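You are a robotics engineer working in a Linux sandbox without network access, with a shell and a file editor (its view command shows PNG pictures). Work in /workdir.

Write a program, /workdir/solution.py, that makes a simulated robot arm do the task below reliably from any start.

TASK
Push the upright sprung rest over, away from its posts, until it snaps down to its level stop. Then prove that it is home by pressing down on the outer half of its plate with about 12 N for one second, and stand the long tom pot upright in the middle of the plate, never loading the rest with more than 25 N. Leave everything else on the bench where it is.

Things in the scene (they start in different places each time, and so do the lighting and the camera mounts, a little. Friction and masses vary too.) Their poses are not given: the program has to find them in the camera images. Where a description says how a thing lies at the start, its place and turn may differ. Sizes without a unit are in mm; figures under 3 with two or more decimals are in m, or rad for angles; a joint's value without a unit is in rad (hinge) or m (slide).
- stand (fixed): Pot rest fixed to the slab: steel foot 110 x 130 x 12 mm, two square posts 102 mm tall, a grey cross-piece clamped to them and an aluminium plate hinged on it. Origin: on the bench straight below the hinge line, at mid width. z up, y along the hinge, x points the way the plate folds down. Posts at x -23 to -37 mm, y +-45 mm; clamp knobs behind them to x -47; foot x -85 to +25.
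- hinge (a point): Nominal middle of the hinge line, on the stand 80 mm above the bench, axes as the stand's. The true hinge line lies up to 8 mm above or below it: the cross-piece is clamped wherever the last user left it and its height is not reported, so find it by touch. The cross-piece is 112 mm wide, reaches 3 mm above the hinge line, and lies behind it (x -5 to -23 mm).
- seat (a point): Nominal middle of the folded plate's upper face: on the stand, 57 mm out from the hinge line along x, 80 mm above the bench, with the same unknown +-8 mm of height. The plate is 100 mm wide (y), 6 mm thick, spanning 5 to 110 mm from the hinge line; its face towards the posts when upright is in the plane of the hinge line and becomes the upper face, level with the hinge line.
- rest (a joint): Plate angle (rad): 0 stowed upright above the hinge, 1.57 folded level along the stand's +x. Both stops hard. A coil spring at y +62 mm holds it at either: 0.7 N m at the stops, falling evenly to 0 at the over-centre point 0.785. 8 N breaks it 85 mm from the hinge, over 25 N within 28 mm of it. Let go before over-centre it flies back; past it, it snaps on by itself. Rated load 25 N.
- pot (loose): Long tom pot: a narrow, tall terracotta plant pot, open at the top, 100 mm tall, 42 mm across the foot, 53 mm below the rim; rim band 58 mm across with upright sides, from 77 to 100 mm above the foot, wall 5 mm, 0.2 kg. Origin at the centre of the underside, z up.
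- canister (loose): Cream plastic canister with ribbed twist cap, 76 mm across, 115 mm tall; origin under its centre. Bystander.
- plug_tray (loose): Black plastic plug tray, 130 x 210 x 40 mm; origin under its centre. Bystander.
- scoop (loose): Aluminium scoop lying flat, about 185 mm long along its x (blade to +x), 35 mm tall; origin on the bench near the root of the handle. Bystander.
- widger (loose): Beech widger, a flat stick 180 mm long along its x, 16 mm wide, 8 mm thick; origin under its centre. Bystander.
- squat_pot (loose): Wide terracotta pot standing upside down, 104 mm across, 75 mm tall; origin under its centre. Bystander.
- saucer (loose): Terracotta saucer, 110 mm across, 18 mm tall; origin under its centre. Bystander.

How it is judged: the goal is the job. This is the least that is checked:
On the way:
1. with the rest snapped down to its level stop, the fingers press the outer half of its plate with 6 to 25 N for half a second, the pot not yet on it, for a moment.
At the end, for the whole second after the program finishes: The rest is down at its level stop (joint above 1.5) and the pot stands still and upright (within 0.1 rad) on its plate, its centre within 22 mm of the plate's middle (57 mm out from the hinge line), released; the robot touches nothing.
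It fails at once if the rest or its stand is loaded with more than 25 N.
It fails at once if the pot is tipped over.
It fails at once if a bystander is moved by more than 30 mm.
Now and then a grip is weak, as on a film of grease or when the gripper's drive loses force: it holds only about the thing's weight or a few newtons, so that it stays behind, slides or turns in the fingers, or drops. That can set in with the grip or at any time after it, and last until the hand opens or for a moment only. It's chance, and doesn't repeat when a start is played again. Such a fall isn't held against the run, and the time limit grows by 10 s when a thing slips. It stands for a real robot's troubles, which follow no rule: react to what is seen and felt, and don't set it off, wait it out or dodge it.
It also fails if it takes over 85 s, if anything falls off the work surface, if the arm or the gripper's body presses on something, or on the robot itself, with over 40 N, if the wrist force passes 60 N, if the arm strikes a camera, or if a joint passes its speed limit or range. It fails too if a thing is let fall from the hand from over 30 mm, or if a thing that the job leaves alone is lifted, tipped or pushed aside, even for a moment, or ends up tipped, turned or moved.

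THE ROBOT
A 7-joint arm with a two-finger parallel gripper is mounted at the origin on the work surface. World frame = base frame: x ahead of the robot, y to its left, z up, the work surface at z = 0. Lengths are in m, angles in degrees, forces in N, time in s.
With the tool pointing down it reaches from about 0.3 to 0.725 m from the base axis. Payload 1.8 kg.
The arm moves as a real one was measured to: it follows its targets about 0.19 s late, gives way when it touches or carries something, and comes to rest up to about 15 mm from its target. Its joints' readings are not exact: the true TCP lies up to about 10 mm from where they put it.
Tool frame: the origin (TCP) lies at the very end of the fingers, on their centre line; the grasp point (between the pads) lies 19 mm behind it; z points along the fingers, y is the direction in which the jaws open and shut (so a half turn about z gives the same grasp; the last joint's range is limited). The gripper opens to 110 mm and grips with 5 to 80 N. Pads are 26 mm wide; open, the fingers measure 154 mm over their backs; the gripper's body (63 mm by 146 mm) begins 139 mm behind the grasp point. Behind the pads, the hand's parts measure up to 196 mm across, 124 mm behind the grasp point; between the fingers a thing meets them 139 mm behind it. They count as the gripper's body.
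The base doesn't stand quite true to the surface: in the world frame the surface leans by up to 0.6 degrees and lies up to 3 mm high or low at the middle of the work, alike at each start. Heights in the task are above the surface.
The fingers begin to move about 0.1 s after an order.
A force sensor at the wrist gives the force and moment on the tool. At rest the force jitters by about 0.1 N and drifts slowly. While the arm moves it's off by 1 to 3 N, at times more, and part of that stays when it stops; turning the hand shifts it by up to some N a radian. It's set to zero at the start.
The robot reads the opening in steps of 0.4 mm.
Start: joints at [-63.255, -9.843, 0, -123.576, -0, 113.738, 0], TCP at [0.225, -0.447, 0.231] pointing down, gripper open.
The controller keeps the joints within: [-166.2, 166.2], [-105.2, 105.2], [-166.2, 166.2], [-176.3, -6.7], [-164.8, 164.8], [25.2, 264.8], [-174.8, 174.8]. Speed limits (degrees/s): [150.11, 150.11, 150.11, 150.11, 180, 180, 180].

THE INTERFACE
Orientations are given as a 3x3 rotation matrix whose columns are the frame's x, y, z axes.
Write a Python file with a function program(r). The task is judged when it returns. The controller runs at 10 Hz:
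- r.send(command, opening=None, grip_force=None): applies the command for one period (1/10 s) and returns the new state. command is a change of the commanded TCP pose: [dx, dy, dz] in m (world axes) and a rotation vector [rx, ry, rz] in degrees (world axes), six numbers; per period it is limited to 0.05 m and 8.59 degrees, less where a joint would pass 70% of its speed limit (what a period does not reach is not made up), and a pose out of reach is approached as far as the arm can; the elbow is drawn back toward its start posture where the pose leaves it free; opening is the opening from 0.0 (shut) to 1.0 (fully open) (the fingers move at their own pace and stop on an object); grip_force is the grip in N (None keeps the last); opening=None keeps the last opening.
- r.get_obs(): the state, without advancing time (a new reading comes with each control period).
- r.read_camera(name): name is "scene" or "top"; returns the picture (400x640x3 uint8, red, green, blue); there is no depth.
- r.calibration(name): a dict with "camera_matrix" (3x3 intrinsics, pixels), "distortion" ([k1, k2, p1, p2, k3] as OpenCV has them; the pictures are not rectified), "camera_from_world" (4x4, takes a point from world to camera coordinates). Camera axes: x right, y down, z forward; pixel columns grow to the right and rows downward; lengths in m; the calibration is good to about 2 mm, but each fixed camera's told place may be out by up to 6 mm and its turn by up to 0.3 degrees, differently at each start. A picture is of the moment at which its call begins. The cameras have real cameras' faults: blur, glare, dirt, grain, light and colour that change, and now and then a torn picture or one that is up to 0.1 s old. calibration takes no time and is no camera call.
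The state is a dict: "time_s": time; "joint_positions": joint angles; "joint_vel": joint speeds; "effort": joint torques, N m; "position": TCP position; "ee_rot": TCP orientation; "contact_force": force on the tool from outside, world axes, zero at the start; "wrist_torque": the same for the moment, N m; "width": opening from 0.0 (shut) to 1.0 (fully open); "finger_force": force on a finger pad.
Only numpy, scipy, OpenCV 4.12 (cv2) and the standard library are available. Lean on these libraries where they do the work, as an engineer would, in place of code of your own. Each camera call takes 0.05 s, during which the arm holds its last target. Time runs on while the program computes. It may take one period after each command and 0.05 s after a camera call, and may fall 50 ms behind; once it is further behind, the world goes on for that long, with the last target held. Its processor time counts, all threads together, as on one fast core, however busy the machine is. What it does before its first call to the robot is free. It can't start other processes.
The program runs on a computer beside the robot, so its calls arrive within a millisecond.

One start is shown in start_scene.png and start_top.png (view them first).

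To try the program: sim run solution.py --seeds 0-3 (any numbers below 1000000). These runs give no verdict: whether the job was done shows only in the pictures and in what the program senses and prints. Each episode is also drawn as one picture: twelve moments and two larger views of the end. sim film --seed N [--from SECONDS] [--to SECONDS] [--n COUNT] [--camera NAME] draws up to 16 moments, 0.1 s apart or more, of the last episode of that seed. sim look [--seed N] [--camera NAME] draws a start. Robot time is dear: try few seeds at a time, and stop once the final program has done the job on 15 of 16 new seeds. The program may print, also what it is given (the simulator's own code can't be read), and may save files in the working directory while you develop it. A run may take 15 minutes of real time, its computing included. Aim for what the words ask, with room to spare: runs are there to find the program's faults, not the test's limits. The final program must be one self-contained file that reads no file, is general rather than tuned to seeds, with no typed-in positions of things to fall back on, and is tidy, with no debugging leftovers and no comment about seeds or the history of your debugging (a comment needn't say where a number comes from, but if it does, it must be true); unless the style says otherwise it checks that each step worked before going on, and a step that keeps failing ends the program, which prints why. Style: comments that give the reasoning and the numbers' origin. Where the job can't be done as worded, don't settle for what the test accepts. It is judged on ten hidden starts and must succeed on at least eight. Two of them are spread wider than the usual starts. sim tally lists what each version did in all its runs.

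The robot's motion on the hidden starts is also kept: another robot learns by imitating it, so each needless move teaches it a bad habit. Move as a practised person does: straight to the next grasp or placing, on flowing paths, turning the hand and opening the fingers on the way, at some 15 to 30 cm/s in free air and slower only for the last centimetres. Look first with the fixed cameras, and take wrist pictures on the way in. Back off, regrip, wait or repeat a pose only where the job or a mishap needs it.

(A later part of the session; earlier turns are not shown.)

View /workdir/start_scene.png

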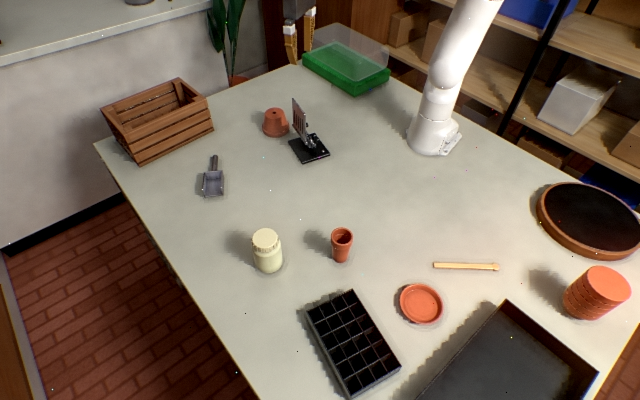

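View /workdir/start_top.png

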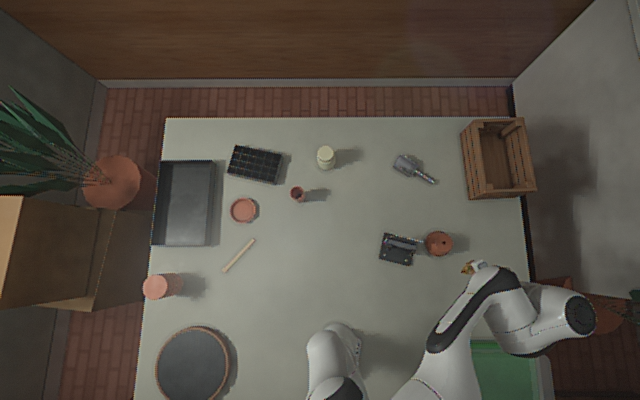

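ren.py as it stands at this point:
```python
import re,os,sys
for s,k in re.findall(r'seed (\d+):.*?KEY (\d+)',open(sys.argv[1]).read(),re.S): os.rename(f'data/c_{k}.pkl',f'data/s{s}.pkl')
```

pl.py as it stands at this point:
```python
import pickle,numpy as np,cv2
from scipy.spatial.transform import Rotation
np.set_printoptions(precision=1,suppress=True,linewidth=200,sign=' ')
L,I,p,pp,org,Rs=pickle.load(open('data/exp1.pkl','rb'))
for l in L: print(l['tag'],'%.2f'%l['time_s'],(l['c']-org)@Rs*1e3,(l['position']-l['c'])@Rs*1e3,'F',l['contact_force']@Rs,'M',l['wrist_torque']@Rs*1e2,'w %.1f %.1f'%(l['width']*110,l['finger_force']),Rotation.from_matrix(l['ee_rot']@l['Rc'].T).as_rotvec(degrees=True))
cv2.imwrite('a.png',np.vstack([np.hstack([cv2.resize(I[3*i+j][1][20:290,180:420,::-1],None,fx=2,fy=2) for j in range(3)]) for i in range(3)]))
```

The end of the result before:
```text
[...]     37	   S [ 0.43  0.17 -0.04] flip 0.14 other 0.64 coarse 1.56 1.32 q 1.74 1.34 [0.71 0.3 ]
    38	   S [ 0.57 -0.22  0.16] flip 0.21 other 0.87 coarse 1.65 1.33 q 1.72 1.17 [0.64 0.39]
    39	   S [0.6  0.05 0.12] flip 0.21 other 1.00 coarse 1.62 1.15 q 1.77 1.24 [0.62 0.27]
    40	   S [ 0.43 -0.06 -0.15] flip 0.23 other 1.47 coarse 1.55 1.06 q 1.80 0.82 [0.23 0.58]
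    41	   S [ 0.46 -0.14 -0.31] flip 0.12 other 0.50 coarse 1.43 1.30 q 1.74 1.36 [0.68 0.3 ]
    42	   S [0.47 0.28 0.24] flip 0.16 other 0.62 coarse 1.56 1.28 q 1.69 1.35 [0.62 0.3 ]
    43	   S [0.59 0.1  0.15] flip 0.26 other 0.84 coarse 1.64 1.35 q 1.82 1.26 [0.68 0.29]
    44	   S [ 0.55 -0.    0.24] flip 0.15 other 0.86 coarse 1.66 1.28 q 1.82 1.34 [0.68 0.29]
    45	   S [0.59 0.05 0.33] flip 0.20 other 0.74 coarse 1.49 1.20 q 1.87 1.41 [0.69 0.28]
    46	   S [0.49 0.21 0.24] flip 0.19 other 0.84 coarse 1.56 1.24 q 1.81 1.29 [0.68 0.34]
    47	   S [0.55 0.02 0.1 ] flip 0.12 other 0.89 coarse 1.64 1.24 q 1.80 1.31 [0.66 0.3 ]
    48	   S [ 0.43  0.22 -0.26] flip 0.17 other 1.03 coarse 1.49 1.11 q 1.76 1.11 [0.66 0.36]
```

```bash
cd /workdir; cat > solution.py <<'E'
"""Fold a sprung pot rest down, prove that it is home, and stand the long tom pot on it.

The fixed cameras place the stand and the pot to about a centimetre, by fitting models drawn
from the task's dimensions. Touch does the rest: the upright plate shows how far out the
cameras and the joint readings are along the stand's x, and the press shows the plate's height.
Lengths are in m, angles in rad, forces in N.
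"""
from collections import deque

import cv2
import numpy as np
from scipy.ndimage import maximum_filter
from scipy.optimize import least_squares
from scipy.spatial.transform import Rotation

cv2.setNumThreads(1)  # all threads' time counts, so more of them gain nothing

# From the task's description.
HINGE_Z, HINGE_PLAY, SEAT_X = 0.080, 0.008, 0.057
POT_H, RIM_Z, RIM_R, NECK_R, FOOT_R = 0.100, 0.077, 0.029, 0.0265, 0.021
PAD_HALF, PAD_DEPTH, JAW_SPAN, FINGER_BACK = 0.013, 0.019, 0.110, 0.022
DT, PROOF_FORCE = 0.1, 12.0
UP = np.array([0.0, 0.0, 1.0])

FAST, SLOW, TOUCH = 0.28, 0.07, 0.04  # m/s: free air, moving the plate, feeling for a surface
PUSH_RADIUS = 0.080  # 0.7 N m needs 9 N here; with 18 mm of height error it is still on the plate
PRESS_X = 0.083      # the middle of the plate's outer half (57 to 110 mm)
GRASP_Z = 0.082      # pads, reaching 19 mm either side of this, span the rim band (77 to 100 mm)
GRIP = 25.0          # over ten times the pot's weight
OPEN = 0.9           # 99 mm leaves 20 mm on each side of the rim, more than the position error
CLEAR_Z = 0.140      # the canister, tallest thing in the work area, is 115 mm; 25 mm to spare
TRIES = 4


class Failure(Exception):
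    """A step cannot be done; the text says why."""


def rot_z(angle):
    return Rotation.from_euler("z", angle).as_matrix()


# ---------------------------------------------------------------------------------- models
# A model is a list of parts, each of one shade and hiding those before it. A part is a list
# of convex solids, and a solid is the array of its corners.

def box(xs, ys, zs):
    return np.array([[x, y, z] for x in xs for y in ys for z in zs])


def frustum(r0, z0, r1, z1):
    a = np.linspace(0, 2 * np.pi, 20, endpoint=False)
    return np.vstack([np.c_[r * np.cos(a), r * np.sin(a), np.full_like(a, z)]
                      for r, z in ((r0, z0), (r1, z1))])


def stand_model(x, y, yaw, hinge_z=HINGE_Z):
    foot = [box((-.085, .025), (-.065, .065), (0, .012))]
    posts = [box((-.037, -.023), (s - .007, s + .007), (.012, .102)) for s in (-.045, .045)]
    cross = [box((-.023, -.005), (-.056, .056), (hinge_z - .012, hinge_z + .003))]
    plate = [box((0, .006), (-.05, .05), (hinge_z + .005, hinge_z + .110))]
    turn = rot_z(yaw)
    return [[s @ turn.T + [x, y, 0] for s in part] for part in (foot, posts, cross, plate)]


POT_PARTS = [[frustum(FOOT_R, 0, NECK_R, RIM_Z), frustum(RIM_R, RIM_Z, RIM_R, POT_H)],
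             [frustum(RIM_R - .005, POT_H, RIM_R - .005, POT_H)]]  # wall, then the dark mouth


def pot_model(x, y, z=0.0):
    return [[s + [x, y, z] for s in part] for part in POT_PARTS]


# ---------------------------------------------------------------------------------- vision

GRID = 0.004  # cell of the plan views: about one pixel of the top camera on the bench
GX, GY = np.meshgrid(np.arange(0.15, 0.90, GRID), np.arange(-0.60, 0.60, GRID), indexing="ij")
IN_REACH = (np.hypot(GX, GY) > 0.25) & (np.hypot(GX, GY) < 0.82)


class View:
    """What one camera shows, as features that depend little on the light."""

    def __init__(self, r, name):
        cal = r.calibration(name)
        self.K = np.array(cal["camera_matrix"], float)
        self.dist = np.array(cal["distortion"], float)
        pose = np.array(cal["camera_from_world"], float)
        self.rvec, self.tvec = cv2.Rodrigues(pose[:3, :3])[0], pose[:3, 3]
        self.R = pose[:3, :3]
        # The median of three pictures drops a torn one and some of the grain.
        a, b, c = (r.read_camera(name) for _ in range(3))
        picture = np.maximum(np.minimum(a, b), np.minimum(np.maximum(a, b), c))
        red, green, blue = cv2.split(cv2.GaussianBlur(picture.astype(np.float32), (0, 0), 0.7))
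        # In the red channel the steel foot is dark and terracotta is not. The constants
        # keep the grain of nearly black pixels from being blown up.
        self.light = np.log(red + 40)
        self.red = (red - green) / (red + green + 30)
        self.cream = (green - blue) / (green + blue + 30) - 2 * abs(self.red)

    def project(self, points):
        """As cv2.projectPoints, which is slow on whole grids as it always builds a Jacobian."""
        p = points @ self.R.T + self.tvec
        x, y = p[..., 0] / p[..., 2], p[..., 1] / p[..., 2]
        k1, k2, p1, p2, k3 = self.dist
        q = x * x + y * y
        radial = 1 + q * (k1 + q * (k2 + q * k3))
        u = x * radial + 2 * p1 * x * y + p2 * (q + 2 * x * x)
        v = y * radial + 2 * p2 * x * y + p1 * (q + 2 * y * y)
        return np.stack([u, v], -1) * np.diag(self.K)[:2] + self.K[:2, 2]

    def plan(self, feature, z):
        """The feature laid out on the level plane at height z."""
        uv = self.project(np.dstack([GX, GY, np.full_like(GX, z)])).astype(np.float32)
        return cv2.remap(getattr(self, feature), uv, None, cv2.INTER_LINEAR,
                         borderMode=cv2.BORDER_REPLICATE)


class Patch:
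    """The pixels of a view that lie within `margin` pixels of a model."""
    FINE = 4  # models are drawn this much finer than the picture, for sub-pixel edges

    def __init__(self, view, feature, model, margin):
        self.view = view
        image = getattr(view, feature)
        uv = view.project(np.vstack(sum(model, [])))
        size = np.array(image.shape[::-1])
        self.lo = np.clip(uv.min(0).astype(int) - margin - 1, 0, size - 4)
        hi = np.clip(uv.max(0).astype(int) + margin + 2, self.lo + 4, size)
        self.w, self.h = hi - self.lo
        disc = cv2.getStructuringElement(cv2.MORPH_ELLIPSE, (2 * margin + 1,) * 2)
        cover = self.draw(model).sum(0)
        self.mask = cv2.dilate((cover >= cover.max() / 2).astype(np.uint8), disc) > 0
        data = image[self.lo[1]:hi[1], self.lo[0]:hi[0]][self.mask].astype(float)
        self.data = data / (data.std() + 1e-6)
        v, u = np.nonzero(self.mask)
        self.backdrop = np.c_[np.ones(len(u)), u / self.w - .5, v / self.h - .5]

    def draw(self, model):
        """For each part, the share of each pixel that it covers, blurred like the picture."""
        layers, free = [], 1.0
        for part in model[::-1]:
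            fine = np.zeros((self.h * self.FINE, self.w * self.FINE), np.uint8)
            for solid in part:
                uv = (self.view.project(solid) - self.lo + .5) * self.FINE - .5
                hull = cv2.convexHull(np.round(uv * 16).astype(np.int32))
                cv2.fillConvexPoly(fine, hull, 255, shift=4)
            cover = cv2.resize(fine, (self.w, self.h), interpolation=cv2.INTER_AREA) / 255
            layers.append(cv2.GaussianBlur(cover * free, (0, 0), 0.9))
            free = free * (1 - cover)
        return np.array(layers)

    def misfit(self, model):
        """What the model leaves unexplained once each part has its best shade. A sloping
        backdrop takes up glare; a band along the outline takes up blooming."""
        layers = self.draw(model)[:, self.mask]
        whole = layers.sum(0)
        A = np.c_[layers.T, whole * (1 - whole), self.backdrop]
        shades = np.linalg.solve(A.T @ A + 1e-3 * np.eye(A.shape[1]), A.T @ self.data)
        return self.data - A @ shades

    def quality(self, model):
        """The share of the patch's variance that the model explains."""
        return 1 - np.mean(self.misfit(model) ** 2)


class Fit:
    """A model(x, y, *shared) fitted to the views. Each camera gets an x, y of its own, as each
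    is mounted a little differently from what it says; their mean is the best guess."""

    def __init__(self, views, feature, model, xy, shared=(), steps=(), margin=4, rounds=10):
        n = len(views)
        start = np.r_[np.broadcast_to(xy, (n, 2)).ravel(), shared]
        step = np.r_[[0.002] * 2 * n, steps]  # about half a pixel each

        def models(d):
            p = start + d * step
            return [model(*p[2 * i:2 * i + 2], *p[2 * n:]) for i in range(n)]

        def residual(d):  # the last term holds still what the pictures do not show
            return np.concatenate([p.misfit(m) for p, m in zip(patches, models(d))] + [0.05 * d])

        def jacobian(d):  # whole steps: the drawing is not smooth at much finer ones
            here = residual(d)
            return np.array([residual(d + e) - here for e in np.eye(len(d))]).T

        zero = np.zeros(len(start))
        patches = [Patch(v, feature, m, margin) for v, m in zip(views, models(zero))]
        d = least_squares(residual, zero, jacobian, loss="soft_l1", f_scale=0.4,
                          max_nfev=rounds, xtol=1e-2, ftol=1e-3).x
        p = start + d * step
        self.each, self.shared = p[:2 * n].reshape(n, 2), p[2 * n:]
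        self.xy = self.each.mean(0)
        self.models = models(d)
        self.quality = np.mean([p.quality(m) for p, m in zip(patches, self.models)])


def correlate(plan, shape):
    border = [shape.shape[0] // 2] * 4
    return cv2.matchTemplate(cv2.copyMakeBorder(plan, *border, cv2.BORDER_REPLICATE),
                             shape.astype(np.float32), cv2.TM_CCOEFF_NORMED)


def peaks(score, count):
    """Cells of the best local maxima, at least 30 mm apart."""
    i, j = np.nonzero((score == maximum_filter(score, 15)) & IN_REACH)
    best = np.argsort(-score[i, j])[:count]
    return list(zip(i[best], j[best]))


def strength(plan, full):
    """0 where a plan is like the bench, rising to 1 where it exceeds the bench by `full`."""
    return np.clip((cv2.blur(plan, (9, 9)) - np.median(plan)) / full, 0, 1)


def round_things(views, feature, radius, z, contrast, count):
    """(score from 0 to 1, place) of the likeliest discs of this colour, radius and height."""
    n = int((radius + 0.024) / GRID)
    disc = np.hypot(*np.mgrid[-n:n + 1, -n:n + 1] * GRID) < radius
    plans = [v.plan(feature, z) for v in views]
    score = np.mean([correlate(p, disc) * strength(p, contrast) for p in plans], 0)
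    return [(score[c], np.array([GX[c], GY[c]])) for c in peaks(score, count)]


def find_stand(views):
    """Look for a dark, not red, rectangle of the foot's size, then let the whole model choose
    among the best few and among the four ways that each might face."""
    plans = [v.plan("light", 0.012) for v in views]
    u, w = np.mgrid[-24:25, -24:25] * GRID
    yaws = np.radians(np.arange(-90, 90, 10))
    scores = []
    for a in yaws:
        foot = ((abs(u * np.cos(a) + w * np.sin(a)) < 0.055)
                & (abs(w * np.cos(a) - u * np.sin(a)) < 0.065))
        scores.append(np.mean([correlate(-p, foot) for p in plans], 0))
    scores = np.array(scores)
    redness = np.mean([strength(v.plan("red", 0.012), 0.15) for v in views], 0)
    likeness = scores.max(0) * (1 - redness / 2)
    cells, ranked = peaks(likeness, 4), []
    for c in cells:
        if likeness[c] < likeness[cells[0]] - 0.15:
            break
        fits = []
        for a in yaws[scores[:, c[0], c[1]].argmax()] + np.arange(4) * np.pi / 2:
            origin = [GX[c] + 0.03 * np.cos(a), GY[c] + 0.03 * np.sin(a)]  # 30 mm off the middle
            fits.append(Fit(views, "light", stand_model, origin, [a], [0.03], margin=5, rounds=4))
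        # The four are judged on the same pixels, so that a plate left unexplained counts.
        patches = [Patch(v, "light", sum((f.models[i] for f in fits), []), 7)
                   for i, v in enumerate(views)]
        ranked += [(likeness[c] + np.mean([p.quality(m) for p, m in zip(patches, f.models)]), f)
                   for f in fits]
    best = max(ranked, key=lambda item: item[0])[1]
    # The hinge height is freed only lest it bias the rest; touch measures it later.
    return Fit(views, "light", stand_model, best.each, [best.shared[0], HINGE_Z], [0.03, 0.001])


def find_pot(views):
    """The terracotta thing most like the pot, and the places of the other ones."""
    spots = round_things(views, "red", 0.031, 0.075, 0.05, 3)
    fits = [Fit(views, "red", pot_model, xy, margin=8, rounds=5) for _, xy in spots]
    k = int(np.argmax([score + f.quality for (score, _), f in zip(spots, fits)]))
    others = [xy for i, (_, xy) in enumerate(spots) if i != k]
    return Fit(views, "red", pot_model, fits[k].each), others


# ---------------------------------------------------------------------------------- motion

def tool(yaw, lean):
    """Hand pointing down, jaws across `yaw`, fingertips swung towards `yaw` by `lean`."""
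    return Rotation.from_euler("ZYX", [yaw, -lean, np.pi]).as_matrix()


def outward(yaw, place):
    """Of the two equal grasps a half turn apart, the one that faces away from the base."""
    azimuth = np.arctan2(place[1], place[0])
    return azimuth + (yaw - azimuth + np.pi / 2) % np.pi - np.pi / 2


def lean_for(place):
    """Upright, the hand reaches 0.725 m. The wrist is about 0.35 m behind the fingertips,
    so leaning them out from 0.70 m on keeps the elbow bent."""
    return float(np.clip((np.hypot(*place[:2]) - 0.70) / 0.35, 0, 0.4))


def flowing_path(points, speeds, blends, v_start, v_end):
    """One point per period along a polyline whose corners are rounded over `blends`, with a
    speed limit for each leg. The accelerations are small enough to track and to carry a pot."""
    accel, sideways = 0.7, 0.9
    lengths = np.linalg.norm(np.diff(points, axis=0), axis=1) + 1e-9
    heading = np.diff(points, axis=0) / lengths[:, None]
    cut = np.r_[0, blends, 0]
    share = np.minimum(1, lengths / (cut[:-1] + cut[1:] + 1e-9))  # blends must not overlap
    cut[1:-1] *= np.minimum(share[:-1], share[1:])
    t = np.linspace(0, 1, 25)[1:, None]
    curve, limit = [points[:1]], [speeds[0]]
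    for i, speed in enumerate(speeds):
        a, b = points[i] + cut[i] * heading[i], points[i + 1] - cut[i + 1] * heading[i]
        curve.append(a + t * (b - a))
        limit += [speed] * len(t)
        if i + 1 < len(speeds):
            c = points[i + 1] + cut[i + 1] * heading[i + 1]
            curve.append((1 - t) ** 2 * b + 2 * t * (1 - t) * points[i + 1] + t ** 2 * c)
            bend = np.arccos(np.clip(heading[i] @ heading[i + 1], -1, 1))
            radius = cut[i + 1] / (np.tan(bend / 2) + 1e-6)
            limit += [min(speed, np.sqrt(sideways * radius) + TOUCH)] * len(t)
    curve, v = np.vstack(curve), np.array(limit)
    ds = np.linalg.norm(np.diff(curve, axis=0), axis=1)
    v[0], v[-1] = min(v[0], v_start), min(v[-1], v_end)
    for i in range(len(ds)):
        v[i + 1] = min(v[i + 1], np.sqrt(v[i] ** 2 + 2 * accel * ds[i]))
    for i in reversed(range(len(ds))):
        v[i] = min(v[i], np.sqrt(v[i + 1] ** 2 + 2 * accel * ds[i]))
    clock = np.r_[0, np.cumsum(2 * ds / (v[:-1] + v[1:] + 1e-9))]
    ticks = np.linspace(0, clock[-1], max(int(np.ceil(clock[-1] / DT)), 1) + 1)[1:]
    return np.column_stack([np.interp(ticks, clock, curve[:, k]) for k in range(3)])


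class Arm:
    """Follows a wanted TCP pose, trimming out the arm's standing error as it goes."""

    def __init__(self, r):
        self.r = r
        self.obs = r.get_obs()
        self.want, self.rot = self.position, np.array(self.obs["ee_rot"])
        self.trim = np.zeros(3)
        self.sent = self.want
        self.trail = deque([self.want] * 3, maxlen=3)
        self.speed = 0.0

    @property
    def position(self):
        return np.array(self.obs["position"])

    @property
    def force(self):
        return np.array(self.obs["contact_force"])

    @property
    def gap(self):
        return self.obs["width"] * JAW_SPAN

    def step(self, want=None, rot=None, opening=None, free=True):
        """One period. The trim learns only when `free`: in contact it would wind up."""
        want = self.want if want is None else want
        rot = self.rot if rot is None else rot
        turn = Rotation.from_matrix(rot @ self.rot.T).as_rotvec(degrees=True)
        self.obs = self.r.send(np.r_[want + self.trim - self.sent, turn], opening, GRIP)
        self.speed = np.linalg.norm(want - self.want) / DT
        self.sent, self.want, self.rot = want + self.trim, want, rot
        self.trail.append(want)
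        if free:
            # The arm is 0.19 s late, so it is compared with the target of two periods ago.
            # At speed the error is mostly inertia's, and is given less weight.
            gain = 0.3 if self.speed < 0.15 else 0.12
            self.trim = np.clip(self.trim + gain * (self.trail[0] - self.position), -0.02, 0.02)

    def yield_to(self, place):
        """Stop leaning on whatever is touched: make `place` the target."""
        self.step(place, free=False)
        self.trail.extend([place] * 3)
        self.speed = 0.0

    def move(self, points, speeds=FAST, blends=0.04, rot=None, turn=(0.0, 0.8), v_end=0.0,
             jaws=None, until=None, free=True):
        """Flow through `points`. The hand turns to `rot` over the `turn` shares of the time;
        `jaws` is (opening, height above which to order it). True if `until()` ended it."""
        points = np.vstack([self.want, *points])
        legs = len(points) - 1
        speeds = np.broadcast_to(speeds, legs).astype(float)
        start = self.rot
        spin = Rotation.from_matrix((start if rot is None else rot) @ start.T).as_rotvec()
        # A smooth turn peaks at 1.5 times its mean rate; keep that below 1.3 rad/s (the
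        # controller's limit is 1.5).
        needed = 1.5 * np.linalg.norm(spin) / 1.3 / (turn[1] - turn[0])
        while True:
            path = flowing_path(points, speeds, np.broadcast_to(blends, legs - 1),
                                self.speed, v_end)
            if len(path) * DT >= needed:
                break
            speeds *= 0.85
        for k, point in enumerate(path, 1):
            s = np.clip((k / len(path) - turn[0]) / (turn[1] - turn[0]), 0, 1)
            opening = jaws[0] if jaws and self.position[2] > jaws[1] else None
            self.step(point, Rotation.from_rotvec(spin * s * s * (3 - 2 * s)).as_matrix() @ start,
                      opening, free)
            if until and until():
                return True
        return False

    def settle(self, tolerance=0.003, periods=8):
        for _ in range(periods):
            self.step()
            if np.linalg.norm(self.position - self.want) < tolerance:
                break


# ---------------------------------------------------------------------------------- the job

class Job:
    def __init__(self, r):
        self.r = r
        self.arm = Arm(r)
        self.home = self.arm.want, self.arm.rot  # from here the arm hides nothing
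        self.shift = np.zeros(3)  # from where the cameras see a thing to where the arm finds it

    def survey(self):
        for _ in range(TRIES):
            views = [View(self.r, name) for name in ("scene", "top")]
            stand, (pot, others) = find_stand(views), find_pot(views)
            # True fits explain 0.8 of the variance or more, a little less under glare.
            if min(stand.quality, pot.quality) > 0.6:
                break
        else:
            raise Failure("the stand and the pot cannot be made out in the pictures")
        self.stand, self.yaw, self.pot = stand, stand.shared[0], np.r_[pot.xy, 0]
        self.axes = rot_z(self.yaw)
        # What reaches up to the open fingers, as (centre, radius): squat pot, canister, and
        # the stand's sides, where the spring and the posts are.
        canisters = round_things(views, "cream", 0.042, 0.085, 0.03, 1)
        self.obstacles = [(xy, 0.045) for xy in others]
        self.obstacles += [(xy, 0.038) for score, xy in canisters if score > 0.3]
        self.obstacles += [(self.on_stand(x, 0, y)[:2], 0.025)
                           for x in (-0.03, 0, 0.03, 0.06, 0.09) for y in (-0.045, 0, 0.045)]
        print(f"stand at {stand.xy.round(3)} facing {np.degrees(self.yaw):.0f} deg, "
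              f"pot at {pot.xy.round(3)}")

    def on_stand(self, x, z, y=0.0):
        return np.r_[self.stand.xy, 0] + self.shift + self.axes @ [x, y, z]

    def fold(self):
        """Come in behind the plate with shut fingers, find it, and sweep it over."""
        arm, ahead = self.arm, self.axes[:, 0]
        seat = self.on_stand(PRESS_X, 0)
        rot = tool(outward(self.yaw, seat), lean_for(seat))
        z = HINGE_Z + PUSH_RADIUS
        route = [self.on_stand(-0.075, z + 0.005), self.on_stand(-0.032, z)]
        if (arm.want - route[0]) @ ahead > 0.01:  # not yet behind it: pass over its top edge
            route[:0] = [np.r_[arm.want[:2], 0.235], self.on_stand(-0.075, 0.235)]
        arm.move(route, rot=rot, v_end=TOUCH, jaws=(0.0, 0.0))
        # The plate stands firm up to about 8 N, so at 3 N the fingers are at its face.
        if not arm.move([self.on_stand(0.012, z)], TOUCH, v_end=TOUCH,
                        until=lambda: -arm.force @ ahead > 3):
            return False
        error = (arm.position - self.on_stand(-PAD_HALF, z)) @ ahead
        self.shift += error * ahead
        print(f"plate met {error * 1000:+.0f} mm from where it was seen")
        # The fingers' front edge follows the plate's arc to 60 degrees: over-centre is at 45,
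        # and the arm lags under the load. The same sweep ends above the spot to be pressed.
        arc = [self.on_stand(PUSH_RADIUS * np.sin(a) - PAD_HALF, HINGE_Z + PUSH_RADIUS * np.cos(a))
               for a in np.radians([20, 40, 60])]
        if arm.move(arc + [self.on_stand(PRESS_X, HINGE_Z + 0.032),
                           self.on_stand(PRESS_X, HINGE_Z + 0.018)],
                    SLOW, 0.012, v_end=TOUCH, free=False,
                    until=lambda: np.linalg.norm(arm.force) > 17):
            print("the plate does not give way")
            arm.move([self.on_stand(-0.05, z)], SLOW, free=False)
            return False
        return True

    def prove(self):
        """Press the plate for one second. It is home if it is level and does not give."""
        arm = self.arm
        loads = deque([arm.force[2]], maxlen=8)
        floor = HINGE_Z - HINGE_PLAY - 0.025  # the lowest plate, less the arm's errors
        while arm.force[2] < np.median(loads) + 2:
            if arm.want[2] < floor:
                return False
            loads.append(arm.force[2])
            arm.step(arm.want - TOUCH * DT * UP)
        zero, held = np.median(loads), []
        for _ in range(40):
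            # The arm yields about 0.65 N/mm (measured), so 0.45 mm per newton takes out a
            # third of the error each period: as fast as its lag allows without overshoot.
            load = arm.force[2] - zero
            held = held + [(arm.position[2], load)] if abs(load - PROOF_FORCE) < 1.5 else []
            if len(held) > 1 / DT:
                break
            arm.step(arm.want - UP * np.clip(0.00045 * (PROOF_FORCE - load), -0.004, 0.004),
                     free=False)
        else:
            return False
        heights, forces = np.transpose(held)
        self.plate_z = heights.mean()
        print(f"pressed with {forces.mean():.1f} N for 1 s, plate at {self.plate_z * 1000:.0f} mm")
        # The hinge's play and the arm's and bench's errors come to about 22 mm.
        return np.ptp(heights) < 0.002 and abs(self.plate_z - HINGE_Z) < 0.025

    def grasp_yaw(self):
        """Jaws as at the stand if the open fingers have room: they then centre the pot in the
        one direction that touching the plate did not measure."""
        def room(yaw):
            across = rot_z(yaw)[:2, 1] * (OPEN * JAW_SPAN + FINGER_BACK) / 2
            return min(np.linalg.norm(self.pot[:2] + side * across - xy) - radius - PAD_HALF
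                       for side in (-1, 1) for xy, radius in self.obstacles)
        turns = np.radians(sorted(range(-90, 91, 10), key=abs))
        return outward(max(self.yaw + turns, key=lambda yaw: min(room(yaw), 0.025)), self.pot)

    def holding(self):
        return abs(self.arm.gap - 2 * RIM_R) < 0.012

    def pick(self):
        arm = self.arm
        self.lean = max(lean_for(self.pot), lean_for(self.on_stand(SEAT_X, 0)))
        rot = tool(self.grasp_yaw(), self.lean)
        grasp = self.pot + self.shift + GRASP_Z * UP + PAD_DEPTH * rot[:, 2]
        top = max(CLEAR_Z, self.pot[2] + POT_H + 0.02) + 0.025
        arm.move([np.r_[arm.want[:2], top], np.r_[grasp[:2], top],
                  grasp + 0.045 * UP, grasp], [FAST, FAST, FAST, 0.12], [0.05, 0.045, 0.005],
                 rot, turn=(0.12, 0.75), jaws=(OPEN, self.plate_z + 0.01))
        arm.settle()
        self.empty_load = arm.force[2]
        for opening in (0.72, 0.56, 0.0, 0.0):  # gently, so that an off-centre pot slides
            arm.step(opening=opening, free=False)
        self.hang = arm.position[2] - self.pot[2]  # how far the foot is below the TCP
        return self.holding()

    def place(self):
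        arm = self.arm
        seat = self.on_stand(SEAT_X, self.plate_z)
        rot = tool(outward(self.yaw, seat), self.lean)
        down = np.r_[(seat + PAD_DEPTH * rot[:, 2])[:2], self.plate_z + self.hang]
        top = CLEAR_Z + self.hang + 0.005
        if arm.move([np.r_[arm.want[:2], top], np.r_[down[:2], top], down + 0.022 * UP],
                    FAST, [0.05, 0.035], rot, turn=(0.2, 0.85), v_end=TOUCH,
                    until=lambda: not self.holding()):
            return False
        loads = deque([arm.force[2]], maxlen=8)
        while arm.force[2] < np.median(loads) + 2:
            if arm.want[2] < down[2] - 0.03 or not self.holding():
                return False
            loads.append(arm.force[2])
            arm.step(arm.want - TOUCH * DT * UP)
        self.seat_z = arm.position[2] - self.hang
        arm.yield_to(arm.position - 0.001 * UP)
        for opening in (0.6, OPEN, OPEN):
            arm.step(opening=opening, free=False)
        arm.move([arm.want + 0.075 * UP])
        arm.settle(0.005)
        return True

    def check(self):
        view = View(self.r, "scene")
        seat = self.stand.each[0] + SEAT_X * self.axes[:2, 0]
        pot = Fit([view], "red", lambda x, y: pot_model(x, y, self.seat_z), seat, margin=8)
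        pot = Fit([view], "red", lambda x, y: pot_model(x, y, self.seat_z), pot.xy)
        print("check", ((pot.xy - seat) @ self.axes[:2, :2] * 1000).round(1), pot.quality, self.seat_z)

    def run(self):
        self.survey()
        if not (self.fold() and self.prove()):
            raise Failure("fold")
        if not self.pick():
            raise Failure("pick")
        if not self.place():
            raise Failure("place")
        self.check()


def program(r):
    try:
        Job(r).run()
    except Failure as why:
        print("stopped:", why)
E
cat > harness.txt <<'E'

import pickle
class Rec:
    def __init__(s,r): s.r=r; s.L=[]; s.I=[]; s.job=None; s.cal={n:r.calibration(n) for n in('scene','top')}
    def get_obs(s): return s.r.get_obs()
    def calibration(s,n): return s.r.calibration(n)
    def read_camera(s,n):
        i=s.r.read_camera(n); s.I.append((len(s.L),n,i)); return i
    def send(s,c,o=None,g=None):
        import sys
        f=sys._getframe(1); names=[]
        while f: names.append(f.f_code.co_name); f=f.f_back
        ob=s.r.send(c,o,g); s.L.append(dict(ob,c=np.array(c),op=o,want=s.job.arm.want,trim=s.job.arm.trim,tag='/'.join(n for n in names[1:3]))); return ob
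def program(r):
    R=Rec(r); j=Job(R); R.job=j
    try: j.run()
    except Failure as e:
        print('stopped:',e)
        for _ in range(12): j.arm.step()
    print('T',R.L[-1]['time_s'])
    if LOOK:
        j.arm.move([np.r_[j.arm.want[:2],.26],np.r_[.33,-.3,.26]],.4)
        for n in('scene','top'):
            for _ in range(3): R.read_camera(n)
    k=int(abs(np.array(R.cal['top']['camera_from_world'])[0,3])*1e7)
    pickle.dump(dict(L=R.L,I=R.I,cal=R.cal,each=j.stand.each,yaw=j.yaw,shift=j.shift,seat_z=getattr(j,'seat_z',.08)),open(f'/workdir/data/r_{k}.pkl','wb'))
    print('KEY',k)
E
cat > dev.sh <<'E'
(cat solution.py; echo "LOOK=${2:-1}"; cat harness.txt $3) > dev.py
sim run dev.py --seeds $1 > run.log; grep -v 'drawn\|KEY\|printed' run.log | sed 's/(forces smoothed.*limit)//'
python3 -c "
import re,os
for b in re.split(r'(?m)^(?=seed \d+:)',open('run.log').read()):
    m=re.match(r'seed (\d+):.*?KEY (\d+)',b,re.S)
    if m: os.rename(f'data/r_{m[2]}.pkl',f'data/run{m[1]}.pkl')"
E
cat > pl.py <<'E'
import pickle,sys,numpy as np
np.set_printoptions(precision=1,suppress=True,linewidth=200,sign=' ')
d=pickle.load(open(f'data/run{sys.argv[1]}.pkl','rb')); a,b=map(float,sys.argv[2:4])
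c,s=np.cos(d['yaw']),np.sin(d['yaw']); R=np.array([[c,-s,0],[s,c,0],[0,0,1]]); o=np.r_[d['each'].mean(0),0]
for l in d['L']:
    if a<=l['time_s']<=b: print('%-13s %.1f'%(l['tag'][:13],l['time_s']),(l['position']-o)@R*1e3,'v%.0f'%(np.linalg.norm(l['c'][:3])*1e4),'tr',l['trim']@R*1e3,'F',l['contact_force']@R,'w %.1f %.1f'%(l['width']*110,l['finger_force']))
E
bash dev.sh 0-3; python3 pl.py 0 0 20
```

```text
seed 0: ran (19.1 s, 0.35 s of it while the program computed)
  peaks : {'wrist_N': 15.45, 'joint_speed': 0.26}
    stand at [0.55  0.087] facing -18 deg, pot at [ 0.508 -0.083]
    plate met +3 mm from where it was seen
    pressed with 12.4 N for 1 s, plate at 86 mm
    check [-0.   3.5] 0.6863589160023713 0.0858351888866665
    T 15.45
seed 1: ran (20.63 s, 0.58 s of it while the program computed)
  peaks : {'wrist_N': 14.4, 'joint_speed': 0.32}
    stand at [ 0.578 -0.155] facing 19 deg, pot at [0.6   0.241]
    plate met -4 mm from where it was seen
    pressed with 12.5 N for 1 s, plate at 72 mm
    check [ 9.3 19.9] 0.893126579837302 0.07618210270670542
    T 17.2833
seed 2: ran (20.61 s, 0.96 s of it while the program computed)
  peaks : {'wrist_N': 14.52, 'joint_speed': 0.25}
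    stand at [0.497 0.178] facing -16 deg, pot at [ 0.622 -0.091]
    plate met +2 mm from where it was seen
    pressed with 12.4 N for 1 s, plate at 80 mm
    check [-5.6  0.4] 0.8342450918839954 0.08021494197629842
    T 16.8583
seed 3: ran (18.5 s, 0.55 s of it while the program computed)
  peaks : {'wrist_N': 12.55, 'joint_speed': 0.32}
    stand at [ 0.557 -0.182] facing 4 deg, pot at [0.559 0.159]
    plate met -4 mm from where it was seen
    pressed with 11.8 N for 1 s, plate at 73 mm
    check [5.7 3.1] 0.8637659486790912 0.07535112782357328
    T 15.25
4 run
move/fold     0.8 [-139.7 -608.5  230.8] v91 tr [ 0.  0.  0.] F [-0.2 -0.2  0.2] w 110.2 0.0
move/fold     0.8 [-139.1 -607.3  230.4] v91 tr [-0. -0. -0.] F [-0.1 -1.   0.5] w 84.1 0.0
move/fold     0.9 [-137.5 -603.   228.5] v133 tr [-0.2 -0.4  0.1] F [-0.4 -1.6 -0.3] w 44.1 0.0
move/fold     1.1 [-135.4 -594.5  226. ] v241 tr [-0.6  0.7  0.5] F [-0.3 -1.   0.2] w 8.3 0.0
move/fold     1.1 [-133.  -580.   223.4] v275 tr [-0.9  1.2  0.8] F [ 0.3 -1.2 -0.2] w 1.1 0.0
move/fold     1.2 [-129.6 -558.   221.3] v280 tr [-1.3  1.5  1.3] F [-0.6 -1.2 -0.1] w 0.4 0.0
move/fold     1.4 [-125.4 -530.1  219.6] v281 tr [-1.8  2.   1.8] F [-1.2  0.5 -2.1] w 0.4 0.0
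move/fold     1.4 [-121.8 -499.9  218.3] v279 tr [-2.5  2.3  2. ] F [ 0.5 -1.6 -0.2] w 0.4 0.0
move/fold     1.6 [-119.6 -469.7  216.7] v276 tr [-3.2  2.3  2.1] F [-0.6  1.1  0.4] w 0.4 0.0
move/fold     1.6 [-118.6 -440.4  214.7] v273 tr [-3.9  1.9  2.1] F [-0.1  1.1  1.4] w 0.4 0.0
move/fold     1.8 [-117.9 -412.3  212.2] v271 tr [-4.4  1.3  1.9] F [-0.8  1.  -0.4] w 0.4 0.0
move/fold     1.9 [-116.9 -385.   209.3] v271 tr [-4.6  0.7  1.6] F [ 0.6 -0.1 -0.7] w 0.4 0.0
move/fold     1.9 [-115.4 -358.2  206.1] v271 tr [-4.5  0.   1.4] F [ 1.3  0.4 -0.8] w 0.4 0.0
move/fold     2.0 [-113.4 -331.5  202.8] v272 tr [-4.3 -0.6  1.1] F [ 1.2  0.8  0.3] w 0.4 0.0
move/fold     2.1 [-111.1 -304.9  199.5] v273 tr [-4.  -1.1  0.9] F [-1.5  0.4 -0.7] w 0.4 0.0
move/fold     2.2 [-108.5 -278.4  196.4] v274 tr [-3.6 -1.5  0.8] F [ 0.7 -0.   0.9] w 0.4 0.0
move/fold     2.4 [-106.3 -252.   193.9] v275 tr [-3.1 -1.8  0.7] F [-0.3  0.1 -0.8] w 0.4 0.0
move/fold     2.5 [-104.3 -225.9  191.9] v276 tr [-2.6 -1.9  0.5] F [-0.8  0.8 -0.3] w 0.4 0.0
move/fold     2.5 [-102.9 -200.2  188.5] v278 tr [-2.  -1.9  0.2] F [-0.7 -0.2  0.1] w 0.4 0.0
move/fold     2.6 [-101.7 -174.8  184.4] v280 tr [-1.2 -1.7 -0.1] F [-0.3 -0.2  0.1] w 0.4 0.0
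move/fold     2.8 [ -99.5 -149.1  180.8] v283 tr [-0.2 -1.3 -0.2] F [-0.2  1.2 -1.7] w 0.4 0.0
move/fold     2.9 [ -96.4 -121.9  177.9] v284 tr [ 0.9 -0.7 -0.2] F [ 0.3 -1.3  0.7] w 0.4 0.0
move/fold     3.0 [-93.2 -93.3 175.4] v268 tr [ 2.  -0.  -0.2] F [ 0.2  0.1  0.7] w 0.4 0.0
move/fold     3.0 [-90.3 -64.4 173. ] v245 tr [ 3.1  0.5 -0.3] F [-0.6 -1.1  1.3] w 0.4 0.0
move/fold     3.1 [-85.6 -39.3 170.9] v218 tr [ 4.1  0.8 -0.5] F [-1.   1.  -0.5] w 0.4 0.0
move/fold     3.2 [-76.3 -19.8 169.3] v151 tr [ 4.9  1.2 -0.7] F [-1.3  1.1  0.5] w 0.4 0.0
move/fold     3.4 [-62.7  -7.8 167.4] v96 tr [ 6.8  2.9 -1.8] F [-0.9 -0.2  0.3] w 0.4 0.0
move/fold     3.5 [-48.4  -2.6 164.4] v72 tr [ 9.6  4.5 -3.2] F [-0.7  0.4  1. ] w 0.4 0.0
move/fold     3.5 [-35.9  -1.5 160.5] v68 tr [12.3  5.3 -4.2] F [ 0.6 -0.7 -1. ] w 0.4 0.0
move/fold     3.6 [-26.1  -1.1 157. ] v52 tr [13.5  5.7 -4.4] F [-0.5 -0.6 -0.9] w 0.4 0.0
move/fold     3.8 [-18.6   0.1 154.7] v36 tr [13.   6.  -3.5] F [-0.2 -0.3 -0.6] w 0.4 0.0
move/fold     3.9 [-12.9   2.  154. ] v29 tr [11.4  6.  -1.9] F [ 0.2 -0.2 -0.1] w 0.4 0.0
move/fold     4.0 [ -9.6   3.7 154.2] v27 tr [ 9.2  5.4 -0.1] F [-4.4 -0.9  0.7] w 0.4 1.8
move/fold     4.0 [ -9.7   3.9 154.3] v42 tr [ 7.3  4.3  1.6] F [-3.7 -0.8 -0.9] w 0.4 1.5
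move/fold     4.2 [ -9.6   3.8 154.3] v67 tr [ 7.3  4.3  1.6] F [-5.2 -0.3 -0.8] w 0.4 2.2
move/fold     4.2 [ -9.6   3.7 154.3] v67 tr [ 7.3  4.3  1.6] F [-7.2 -0.6  0.7] w 0.4 3.3
move/fold     4.3 [ -8.    3.6 154.4] v67 tr [ 7.3  4.3  1.6] F [-7.5 -1.   0.1] w 0.4 3.3
move/fold     4.5 [ -3.6   3.5 154.2] v67 tr [ 7.3  4.3  1.6] F [-8.3 -0.   2.4] w 0.4 4.2
move/fold     4.5 [ -0.2   3.4 153.9] v67 tr [ 7.3  4.3  1.6] F [-8.9 -0.2  3.5] w 0.4 4.4
move/fold     4.7 [   5.     3.3  153.1] v67 tr [ 7.3  4.3  1.6] F [-8.1 -0.9  3.7] w 0.4 4.1
move/fold     4.8 [  11.5    3.1  151.5] v67 tr [ 7.3  4.3  1.6] F [-7.1 -1.3  4.2] w 0.4 3.6
move/fold     4.8 [  18.3    2.9  149.1] v67 tr [ 7.3  4.3  1.6] F [-5.1 -0.6  3. ] w 0.4 2.9
move/fold     5.0 [  25.4    2.7  145.9] v67 tr [ 7.3  4.3  1.6] F [-3.9  0.4  2.6] w 0.4 2.1
move/fold     5.0 [  33.     2.6  141.2] v67 tr [ 7.3  4.3  1.6] F [-2.5 -0.2  1.2] w 0.4 1.2
move/fold     5.2 [  40.9    2.4  135.1] v67 tr [ 7.3  4.3  1.6] F [-2.4 -1.1 -1. ] w 0.4 0.2
move/fold     5.2 [  49.2    1.9  128.6] v67 tr [ 7.3  4.3  1.6] F [ 0.1 -1.6  0.3] w 0.4 0.0
move/fold     5.3 [  55.9    1.4  123.2] v67 tr [ 7.3  4.3  1.6] F [-0.4 -0.1  0.3] w 0.4 0.0
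move/fold     5.5 [  62.     1.4  119.4] v67 tr [ 7.3  4.3  1.6] F [-0.8 -0.5 -0. ] w 0.4 0.0
move/fold     5.5 [  68.5    1.9  117.1] v66 tr [ 7.3  4.3  1.6] F [-0.6  0.1  0.9] w 0.4 0.0
move/fold     5.7 [  74.7    2.4  114.9] v66 tr [ 7.3  4.3  1.6] F [-0.8 -0.2  0.7] w 0.4 0.0
move/fold     5.8 [  79.4    2.5  111.3] v60 tr [ 7.3  4.3  1.6] F [ 0.1 -0.5  0.8] w 0.4 0.0
prove/run     5.8 [  82.4    2.5  105.9] v40 tr [ 7.3  4.3  1.6] F [ 0.1 -0.3  0. ] w 0.4 0.0
prove/run     6.0 [ 83.6   2.6  99.6] v47 tr [ 8.4  3.5  1.1] F [ 0.5  0.   0.3] w 0.4 0.0
prove/run     6.0 [ 84.3   2.7  94.1] v46 tr [ 9.2  2.8  0.6] F [-0.6 -0.   0. ] w 0.4 0.0
prove/run     6.2 [ 85.2   2.4  89.5] v42 tr [ 9.9  1.9  0.6] F [-0.7  0.1  0.2] w 0.4 0.0
prove/run     6.2 [ 86.3   1.6  85.7] v39 tr [ 10.3   1.2   0.7] F [-3.9  0.6  8.7] w 0.4 5.5
prove/run     6.3 [ 86.9   2.   86.2] v16 tr [ 10.3   0.7   0.8] F [-2.5  0.5  4. ] w 0.4 1.9
prove/run     6.5 [ 87.   2.  86.] v37 tr [ 10.3   0.7   0.8] F [-2.8  0.5  5.8] w 0.4 2.9
prove/run     6.5 [ 87.    2.   85.9] v29 tr [ 10.3   0.7   0.8] F [-3.5  0.3  7.2] w 0.4 3.6
prove/run     6.7 [ 87.1   1.9  85.8] v23 tr [ 10.3   0.7   0.8] F [-3.9  0.5  8.6] w 0.4 4.3
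prove/run     6.8 [ 87.1   1.9  85.7] v17 tr [ 10.3   0.7   0.8] F [-4.3  0.6 10.1] w 0.4 5.0
prove/run     6.8 [ 87.1   1.9  85.6] v10 tr [ 10.3   0.7   0.8] F [-4.6  0.5 11.2] w 0.4 5.6
prove/run     7.0 [ 87.1   1.9  85.5] v5 tr [ 10.3   0.7   0.8] F [-5.3  0.5 12.4] w 0.4 6.1
prove/run     7.0 [ 87.1   1.9  85.4] v1 tr [ 10.3   0.7   0.8] F [-5.4  0.3 13.3] w 0.4 6.6
prove/run     7.2 [ 87.1   1.9  85.3] v5 tr [ 10.3   0.7   0.8] F [-5.8  0.5 14.2] w 0.4 7.1
prove/run     7.2 [ 87.2   1.9  85.3] v9 tr [ 10.3   0.7   0.8] F [-6.1  0.2 14.3] w 0.4 7.2
prove/run     7.3 [ 87.2   1.9  85.4] v9 tr [ 10.3   0.7   0.8] F [-6.2  0.3 14.5] w 0.4 7.2
prove/run     7.5 [ 87.2   1.9  85.4] v10 tr [ 10.3   0.7   0.8] F [-6.1  0.1 13.9] w 0.4 6.9
prove/run     7.5 [ 87.2   1.9  85.4] v7 tr [ 10.3   0.7   0.8] F [-6.1  0.2 13.5] w 0.4 6.7
prove/run     7.7 [ 87.2   1.9  85.5] v5 tr [ 10.3   0.7   0.8] F [-6.   0.1 13. ] w 0.4 6.5
prove/run     7.8 [ 87.2   1.9  85.5] v3 tr [ 10.3   0.7   0.8] F [-6.1  0.2 12.8] w 0.4 6.4
prove/run     7.8 [ 87.2   1.9  85.5] v2 tr [ 10.3   0.7   0.8] F [-6.   0.2 12.6] w 0.4 6.4
prove/run     8.0 [ 87.2   1.9  85.5] v2 tr [ 10.3   0.7   0.8] F [-5.9  0.3 12.6] w 0.4 6.3
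prove/run     8.1 [ 87.2   1.9  85.5] v1 tr [ 10.3   0.7   0.8] F [-6.   0.4 12.5] w 0.4 6.3
prove/run     8.2 [ 87.2   1.9  85.5] v1 tr [ 10.3   0.7   0.8] F [-6.   0.3 12.5] w 0.4 6.2
prove/run     8.2 [ 87.2   1.9  85.5] v1 tr [ 10.3   0.7   0.8] F [-5.9  0.2 12.6] w 0.4 6.2
prove/run     8.3 [ 87.2   1.9  85.5] v1 tr [ 10.3   0.7   0.8] F [-6.   0.2 12.5] w 0.4 6.2
prove/run     8.4 [ 87.2   1.9  85.5] v1 tr [ 10.3   0.7   0.8] F [-5.9  0.3 12.5] w 0.4 6.2
prove/run     8.6 [ 87.2   1.9  85.5] v1 tr [ 10.3   0.7   0.8] F [-6.   0.2 12.2] w 0.4 6.1
move/pick     8.7 [ 87.2   1.9  85.6] v34 tr [ 10.3   0.7   0.8] F [-5.8  0.  11.9] w 0.4 6.0
move/pick     8.8 [ 87.3   1.9  85.7] v53 tr [10.   0.2 -3.8] F [-5.7  0.3 10.1] w 0.4 5.1
move/pick     8.8 [ 87.6   1.9  86.1] v119 tr [ 9.8 -0.4 -8.5] F [-4.6  0.8  6.2] w 0.4 3.3
move/pick     8.9 [ 89.4   1.1  87.2] v213 tr [  9.6  -0.7 -10. ] F [-1.7 -0.7 -0.9] w 0.4 0.0
move/pick     9.1 [94.2 -0.7 91.7] v239 tr [  9.3  -0.8 -10.4] F [-0.8 -1.  -1.2] w 0.4 0.0
move/pick     9.2 [ 97.8  -3.9 104. ] v248 tr [ 8.3 -0.7 -9.4] F [ 0.7  0.8 -0.9] w 0.4 0.0
move/pick     9.2 [ 98.6 -11.3 122.7] v249 tr [ 7.  -0.3 -7.2] F [-0.1  0.8 -0.2] w 0.4 0.0
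move/pick     9.3 [ 97.  -24.7 142.2] v269 tr [ 5.2  0.3 -4.4] F [ 0.7  1.4  0.9] w 26.4 0.0
move/pick     9.4 [ 91.8 -45.3 155.3] v281 tr [ 2.8  0.3 -2.1] F [ 0.2  1.1  2.6] w 66.0 0.0
move/pick     9.6 [ 81.8 -71.9 161.1] v284 tr [-0.1  0.2 -0.9] F [ 0.6  0.5 -0.1] w 94.3 0.0
move/pick     9.7 [  67.7 -101.   162.4] v256 tr [-2.9  0.3 -0.5] F [ 1.7 -1.   0.6] w 98.5 0.0
move/pick     9.8 [  52.3 -128.8  162.1] v233 tr [-5.3  0.9 -0.2] F [-0.3 -1.5  0.4] w 98.8 0.0
move/pick     9.8 [  38.8 -152.   159.3] v227 tr [-7.   1.7  0.2] F [-1.  -1.4  1.8] w 98.8 0.0
move/pick     9.9 [  27.7 -168.6  150.1] v197 tr [-8.1  2.7  0.7] F [-1.6 -1.4  0.7] w 98.8 0.0
move/pick     10.1 [  18.9 -176.5  133.6] v134 tr [-8.9  3.3  1.2] F [-0.9 -0.3 -0.2] w 98.8 0.0
move/pick     10.2 [  11.6 -177.5  115. ] v118 tr [-9.2  4.4  1.1] F [-1.4  0.9 -1.6] w 98.8 0.0
move/pick     10.2 [   7.  -176.5   99.5] v124 tr [-7.5  5.5  0.4] F [-2.5 -0.3 -0.5] w 98.8 0.0
move/pick     10.3 [   5.7 -175.    87. ] v102 tr [-4.4  6.3  0.4] F [-0.6 -1.1 -0.9] w 98.8 0.0
move/pick     10.4 [   6.8 -173.6   76.7] v47 tr [-0.9  6.6  0.5] F [-1.3  0.5 -0.9] w 98.8 0.0
settle/pick   10.6 [   8.7 -172.7   68.4] v32 tr [ 2.2  6.5  0.3] F [ 0.1 -0.1 -0. ] w 98.8 0.0
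settle/pick   10.7 [   9.7 -172.5   63. ] v27 tr [ 4.8  6.1 -0.3] F [-0.1 -0.5 -0.1] w 98.8 0.0
settle/pick   10.8 [  11.4 -172.2   61.2] v23 tr [ 7.1  5.7 -0.4] F [-0.7 -0.6  0.1] w 98.8 0.0
settle/pick   10.8 [  14.1 -171.9   61.6] v19 tr [ 8.9  5.2  0.2] F [-0.7 -0.6 -0.4] w 98.8 0.0
settle/pick   10.9 [  17.3 -171.9   62.7] v12 tr [ 9.9  4.6  0.6] F [ 0.1 -0.2 -0.2] w 98.8 0.0
pick/run      11.1 [  19.9 -172.4   63.6] v6 tr [ 9.9  4.   0.7] F [ 0.1  0.2  0.1] w 98.8 0.0
pick/run      11.2 [  21.4 -173.2   64. ] v0 tr [ 9.9  4.   0.7] F [-0.8 -0.3 -0.3] w 83.0 0.0
pick/run      11.2 [  21.9 -173.9   64. ] v0 tr [ 9.9  4.   0.7] F [-0.7 -0.6  0.2] w 65.3 0.2
pick/run      11.3 [  22.1 -174.6   63.9] v0 tr [ 9.9  4.   0.7] F [-0.9 -0.5  1. ] w 54.7 25.0
move/place    11.4 [  22.2 -174.4   64. ] v37 tr [ 9.9  4.   0.7] F [-0.9 -1.  -0.1] w 54.7 25.0
move/place    11.6 [  22.4 -174.4   64.1] v99 tr [ 8.4  4.2  0.4] F [-0.9 -0.4 -1.9] w 54.7 25.0
move/place    11.7 [  23.2 -173.8   64.8] v169 tr [ 6.9  4.3  0.1] F [-0.6 -0.3 -2.5] w 54.7 25.0
move/place    11.8 [  24.1 -172.9   69.1] v243 tr [ 6.2  4.3  0.3] F [ 0.  -1.1 -3.9] w 54.7 25.0
move/place    11.8 [  24.8 -172.1   81.4] v287 tr [ 5.4  4.2  1.2] F [-0.8 -1.2 -3.7] w 54.7 25.0
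move/place    11.9 [  26.  -171.5  103.5] v277 tr [ 4.5  4.   2.7] F [ 2.  -0.4 -4.5] w 54.7 25.0
move/place    12.1 [  27.3 -170.8  132.8] v261 tr [ 3.5  3.7  4.5] F [-0.3 -0.1 -4.3] w 54.7 25.0
move/place    12.2 [  28.1 -168.1  164.3] v249 tr [ 2.3  3.3  6.1] F [ 1.1 -1.3 -2. ] w 54.7 25.0
move/place    12.2 [  29.1 -159.9  191.7] v245 tr [ 1.   2.7  7. ] F [-1.  -0.6 -0.5] w 54.7 25.0
move/place    12.3 [  31.  -143.5  209.4] v270 tr [-0.1  2.3  7.3] F [ 0.3 -0.5 -0.8] w 54.7 25.0
move/place    12.4 [  32.5 -119.9  216.8] v277 tr [-0.8  2.4  7. ] F [-2.7 -1.5  0.5] w 54.7 25.0
move/place    12.6 [ 34.3 -92.1 217.3] v268 tr [-1.   2.6  6.1] F [-1.7  0.9 -0.6] w 54.7 25.0
move/place    12.7 [ 37.5 -63.2 214.5] v221 tr [-0.6  2.6  5.1] F [-0.9  0.7 -1.5] w 54.7 25.0
move/place    12.8 [ 42.1 -36.5 210.3] v205 tr [ 0.3  2.5  4.4] F [-1.9 -0.2 -0.7] w 54.7 25.0
move/place    12.8 [ 46.2 -15.4 203. ] v144 tr [ 1.3  2.2  4.3] F [-1.   1.4 -1. ] w 54.7 25.0
move/place    12.9 [ 47.9  -3.5 191.1] v72 tr [ 4.3  1.5  5.2] F [-0.3  0.6 -1.2] w 54.7 25.0
place/run     13.1 [  50.     0.4  177.9] v50 tr [ 7.8  1.5  5.7] F [-0.2  0.1 -2.7] w 54.7 25.0
place/run     13.2 [  53.1    0.2  168. ] v48 tr [ 10.9   1.3   6. ] F [ 0.3 -0.2 -3.4] w 54.7 25.0
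place/run     13.2 [ 56.9  -0.9 162.7] v37 tr [ 13.1   1.3   7. ] F [-0.4 -0.1 -2.9] w 54.7 25.0
place/run     13.3 [ 60.4  -1.7 160.4] v28 tr [ 14.1   1.6   8.4] F [ 0.  -0.2 -2.2] w 54.7 25.0
place/run     13.4 [ 62.9  -1.9 159. ] v31 tr [ 14.1   2.1   9.3] F [-0.8  0.2 -1.6] w 54.7 25.0
place/run     13.6 [ 64.3  -1.7 157.5] v40 tr [ 13.4   2.7   9.5] F [-0.7  0.1 -2. ] w 54.7 25.0
place/run     13.7 [ 64.9  -1.1 155.2] v48 tr [ 12.2   3.2   8.9] F [-0.8 -0.6 -2.3] w 54.7 25.0
place/run     13.8 [ 65.5  -0.1 152.2] v53 tr [ 10.9   3.5   7.7] F [-0.6 -0.1 -1.9] w 54.7 25.0
place/run     13.8 [  66.1    0.8  149.8] v56 tr [ 9.4  3.5  6.3] F [-2.3 -2.4  7.1] w 54.7 25.0
yield_to/plac 13.9 [  66.8    1.   149.9] v121 tr [ 7.7  3.3  4.4] F [-2.  -1.6  5.6] w 54.7 25.0
place/run     14.1 [  67.1    1.1  150.2] v0 tr [ 7.7  3.3  4.4] F [-0.6  0.1 -1.1] w 54.7 25.0
place/run     14.2 [  67.1    1.3  150.2] v0 tr [ 7.7  3.3  4.4] F [-0.7 -0.2 -0.2] w 64.1 0.2
place/run     14.2 [  67.2    1.4  150.3] v0 tr [ 7.7  3.3  4.4] F [-0.7 -0.1  0.2] w 89.4 0.0
move/place    14.3 [  67.3    1.5  150.4] v31 tr [ 7.7  3.3  4.4] F [-0.7 -0.2  0.1] w 97.7 0.0
move/place    14.4 [  67.8    1.8  151. ] v87 tr [ 7.3  3.1  3.9] F [-0.9 -0.2 -0.6] w 98.8 0.0
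move/place    14.6 [  70.2    2.8  153.5] v146 tr [ 6.8  2.8  3.2] F [-0.6 -0.2 -0.9] w 98.8 0.0
move/place    14.7 [  73.5    4.1  159.8] v197 tr [ 6.3  2.6  3. ] F [-0.5 -0.6 -1. ] w 98.8 0.0
move/place    14.8 [  75.     4.5  172.1] v155 tr [ 5.4  2.2  3.2] F [-0.3 -0.5 -0.8] w 98.8 0.0
move/place    14.8 [  75.7    4.4  189.6] v97 tr [ 4.3  1.7  3.7] F [-1.1 -0.1 -0.9] w 98.8 0.0
move/place    14.9 [  75.6    4.   207.2] v60 tr [ 1.4  0.7  5.7] F [-0.7 -0.7  0.7] w 98.8 0.0
settle/place  15.1 [  74.3    3.2  220.2] v33 tr [-1.5 -0.3  6.9] F [-0.7 -0.9  1.9] w 98.8 0.0
settle/place  15.2 [  72.1    2.2  226.9] v26 tr [-4.  -1.   7.1] F [-1.6 -0.1  0.6] w 98.8 0.0
settle/place  15.2 [  70.6    1.8  229.1] v21 tr [-5.8 -1.4  6.2] F [-0.6 -0.1  0.4] w 98.8 0.0
settle/place  15.3 [  69.8    1.9  228.8] v21 tr [-7.2 -1.7  4.5] F [-0.2 -0.4 -0.1] w 98.8 0.0
settle/place  15.4 [  68.3    1.5  227. ] v19 tr [-8.3 -2.1  3. ] F [-0.2  0.3  0.4] w 98.8 0.0
move/program  15.7 [  64.8    0.2  222.6] v25 tr [-9.  -2.3  2.1] F [-0.3  0.  -0.1] w 98.8 0.0
move/program  15.8 [  64.7    0.1  223. ] v101 tr [-8.6 -2.1  2.4] F [-0.2  0.3 -0.5] w 98.8 0.0
move/program  15.9 [ 64.9  -0.3 225.7] v162 tr [-8.2 -1.8  2.7] F [ 0.1  0.6 -1. ] w 98.8 0.0
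move/program  16.0 [ 63.2  -3.4 232.6] v206 tr [-8.1 -1.7  2.8] F [-0.5  0.8 -0. ] w 98.8 0.0
move/program  16.1 [ 60.9 -11.3 243.8] v224 tr [-7.8 -1.4  3.3] F [ 0.2  1.1 -0.3] w 98.8 0.0
move/program  16.2 [ 59.  -25.3 255.4] v280 tr [-7.5 -1.   4.2] F [-0.1  0.6 -0.1] w 98.8 0.0
move/program  16.3 [ 55.2 -47.  262.2] v350 tr [-7.8 -1.   4.7] F [ 0.6  0.3  0.5] w 98.8 0.0
move/program  16.4 [ 47.8 -76.3 264.5] v387 tr [-8.5 -1.   4.4] F [-1.3 -0.7  1.4] w 98.8 0.0
move/program  16.5 [  36.7 -111.6  264.7] v387 tr [-9.4 -0.7  3.9] F [ 0.2  0.7  0.8] w 98.8 0.0
move/program  16.6 [  22.9 -149.4  264.6] v384 tr [-10.4  -0.1   3.3] F [-0.6 -1.  -0.2] w 98.8 0.0
move/program  16.7 [   7.5 -187.8  264.8] v382 tr [-11.3   0.6   2.7] F [-1.6  0.5 -0.3] w 98.8 0.0
move/program  16.8 [  -8.6 -225.9  264.9] v379 tr [-11.8   1.6   2.2] F [ 0.1  0.5  0.4] w 98.8 0.0
move/program  16.9 [ -24.8 -262.7  264.8] v374 tr [-11.9   2.8   1.6] F [ 1.3  0.6  0.1] w 98.8 0.0
move/program  17.0 [ -40.5 -298.3  264.3] v344 tr [-11.6   4.    1. ] F [-0.7 -0.8  0. ] w 98.8 0.0
move/program  17.1 [ -55.5 -332.2  263.5] v283 tr [-11.    5.1   0.5] F [ 0.3 -0.3  1.4] w 98.8 0.0
move/program  17.2 [ -69.1 -362.6  262.6] v212 tr [-10.1   6.    0. ] F [ 0.1 -2.  -0.6] w 98.8 0.0
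move/program  17.3 [ -80.1 -387.2  261.9] v140 tr [-8.9  6.4 -0.3] F [-2.7 -1.4 -0. ] w 98.8 0.0
move/program  17.4 [ -87.6 -404.9  261.3] v71 tr [-5.7  6.5 -0.8] F [-1.8 -1.6 -0.4] w 98.8 0.0
move/program  17.5 [ -91.  -415.7  260.9] v81 tr [-2.4  5.6 -1.2] F [-1.  -0.7 -0.3] w 98.8 0.0
```

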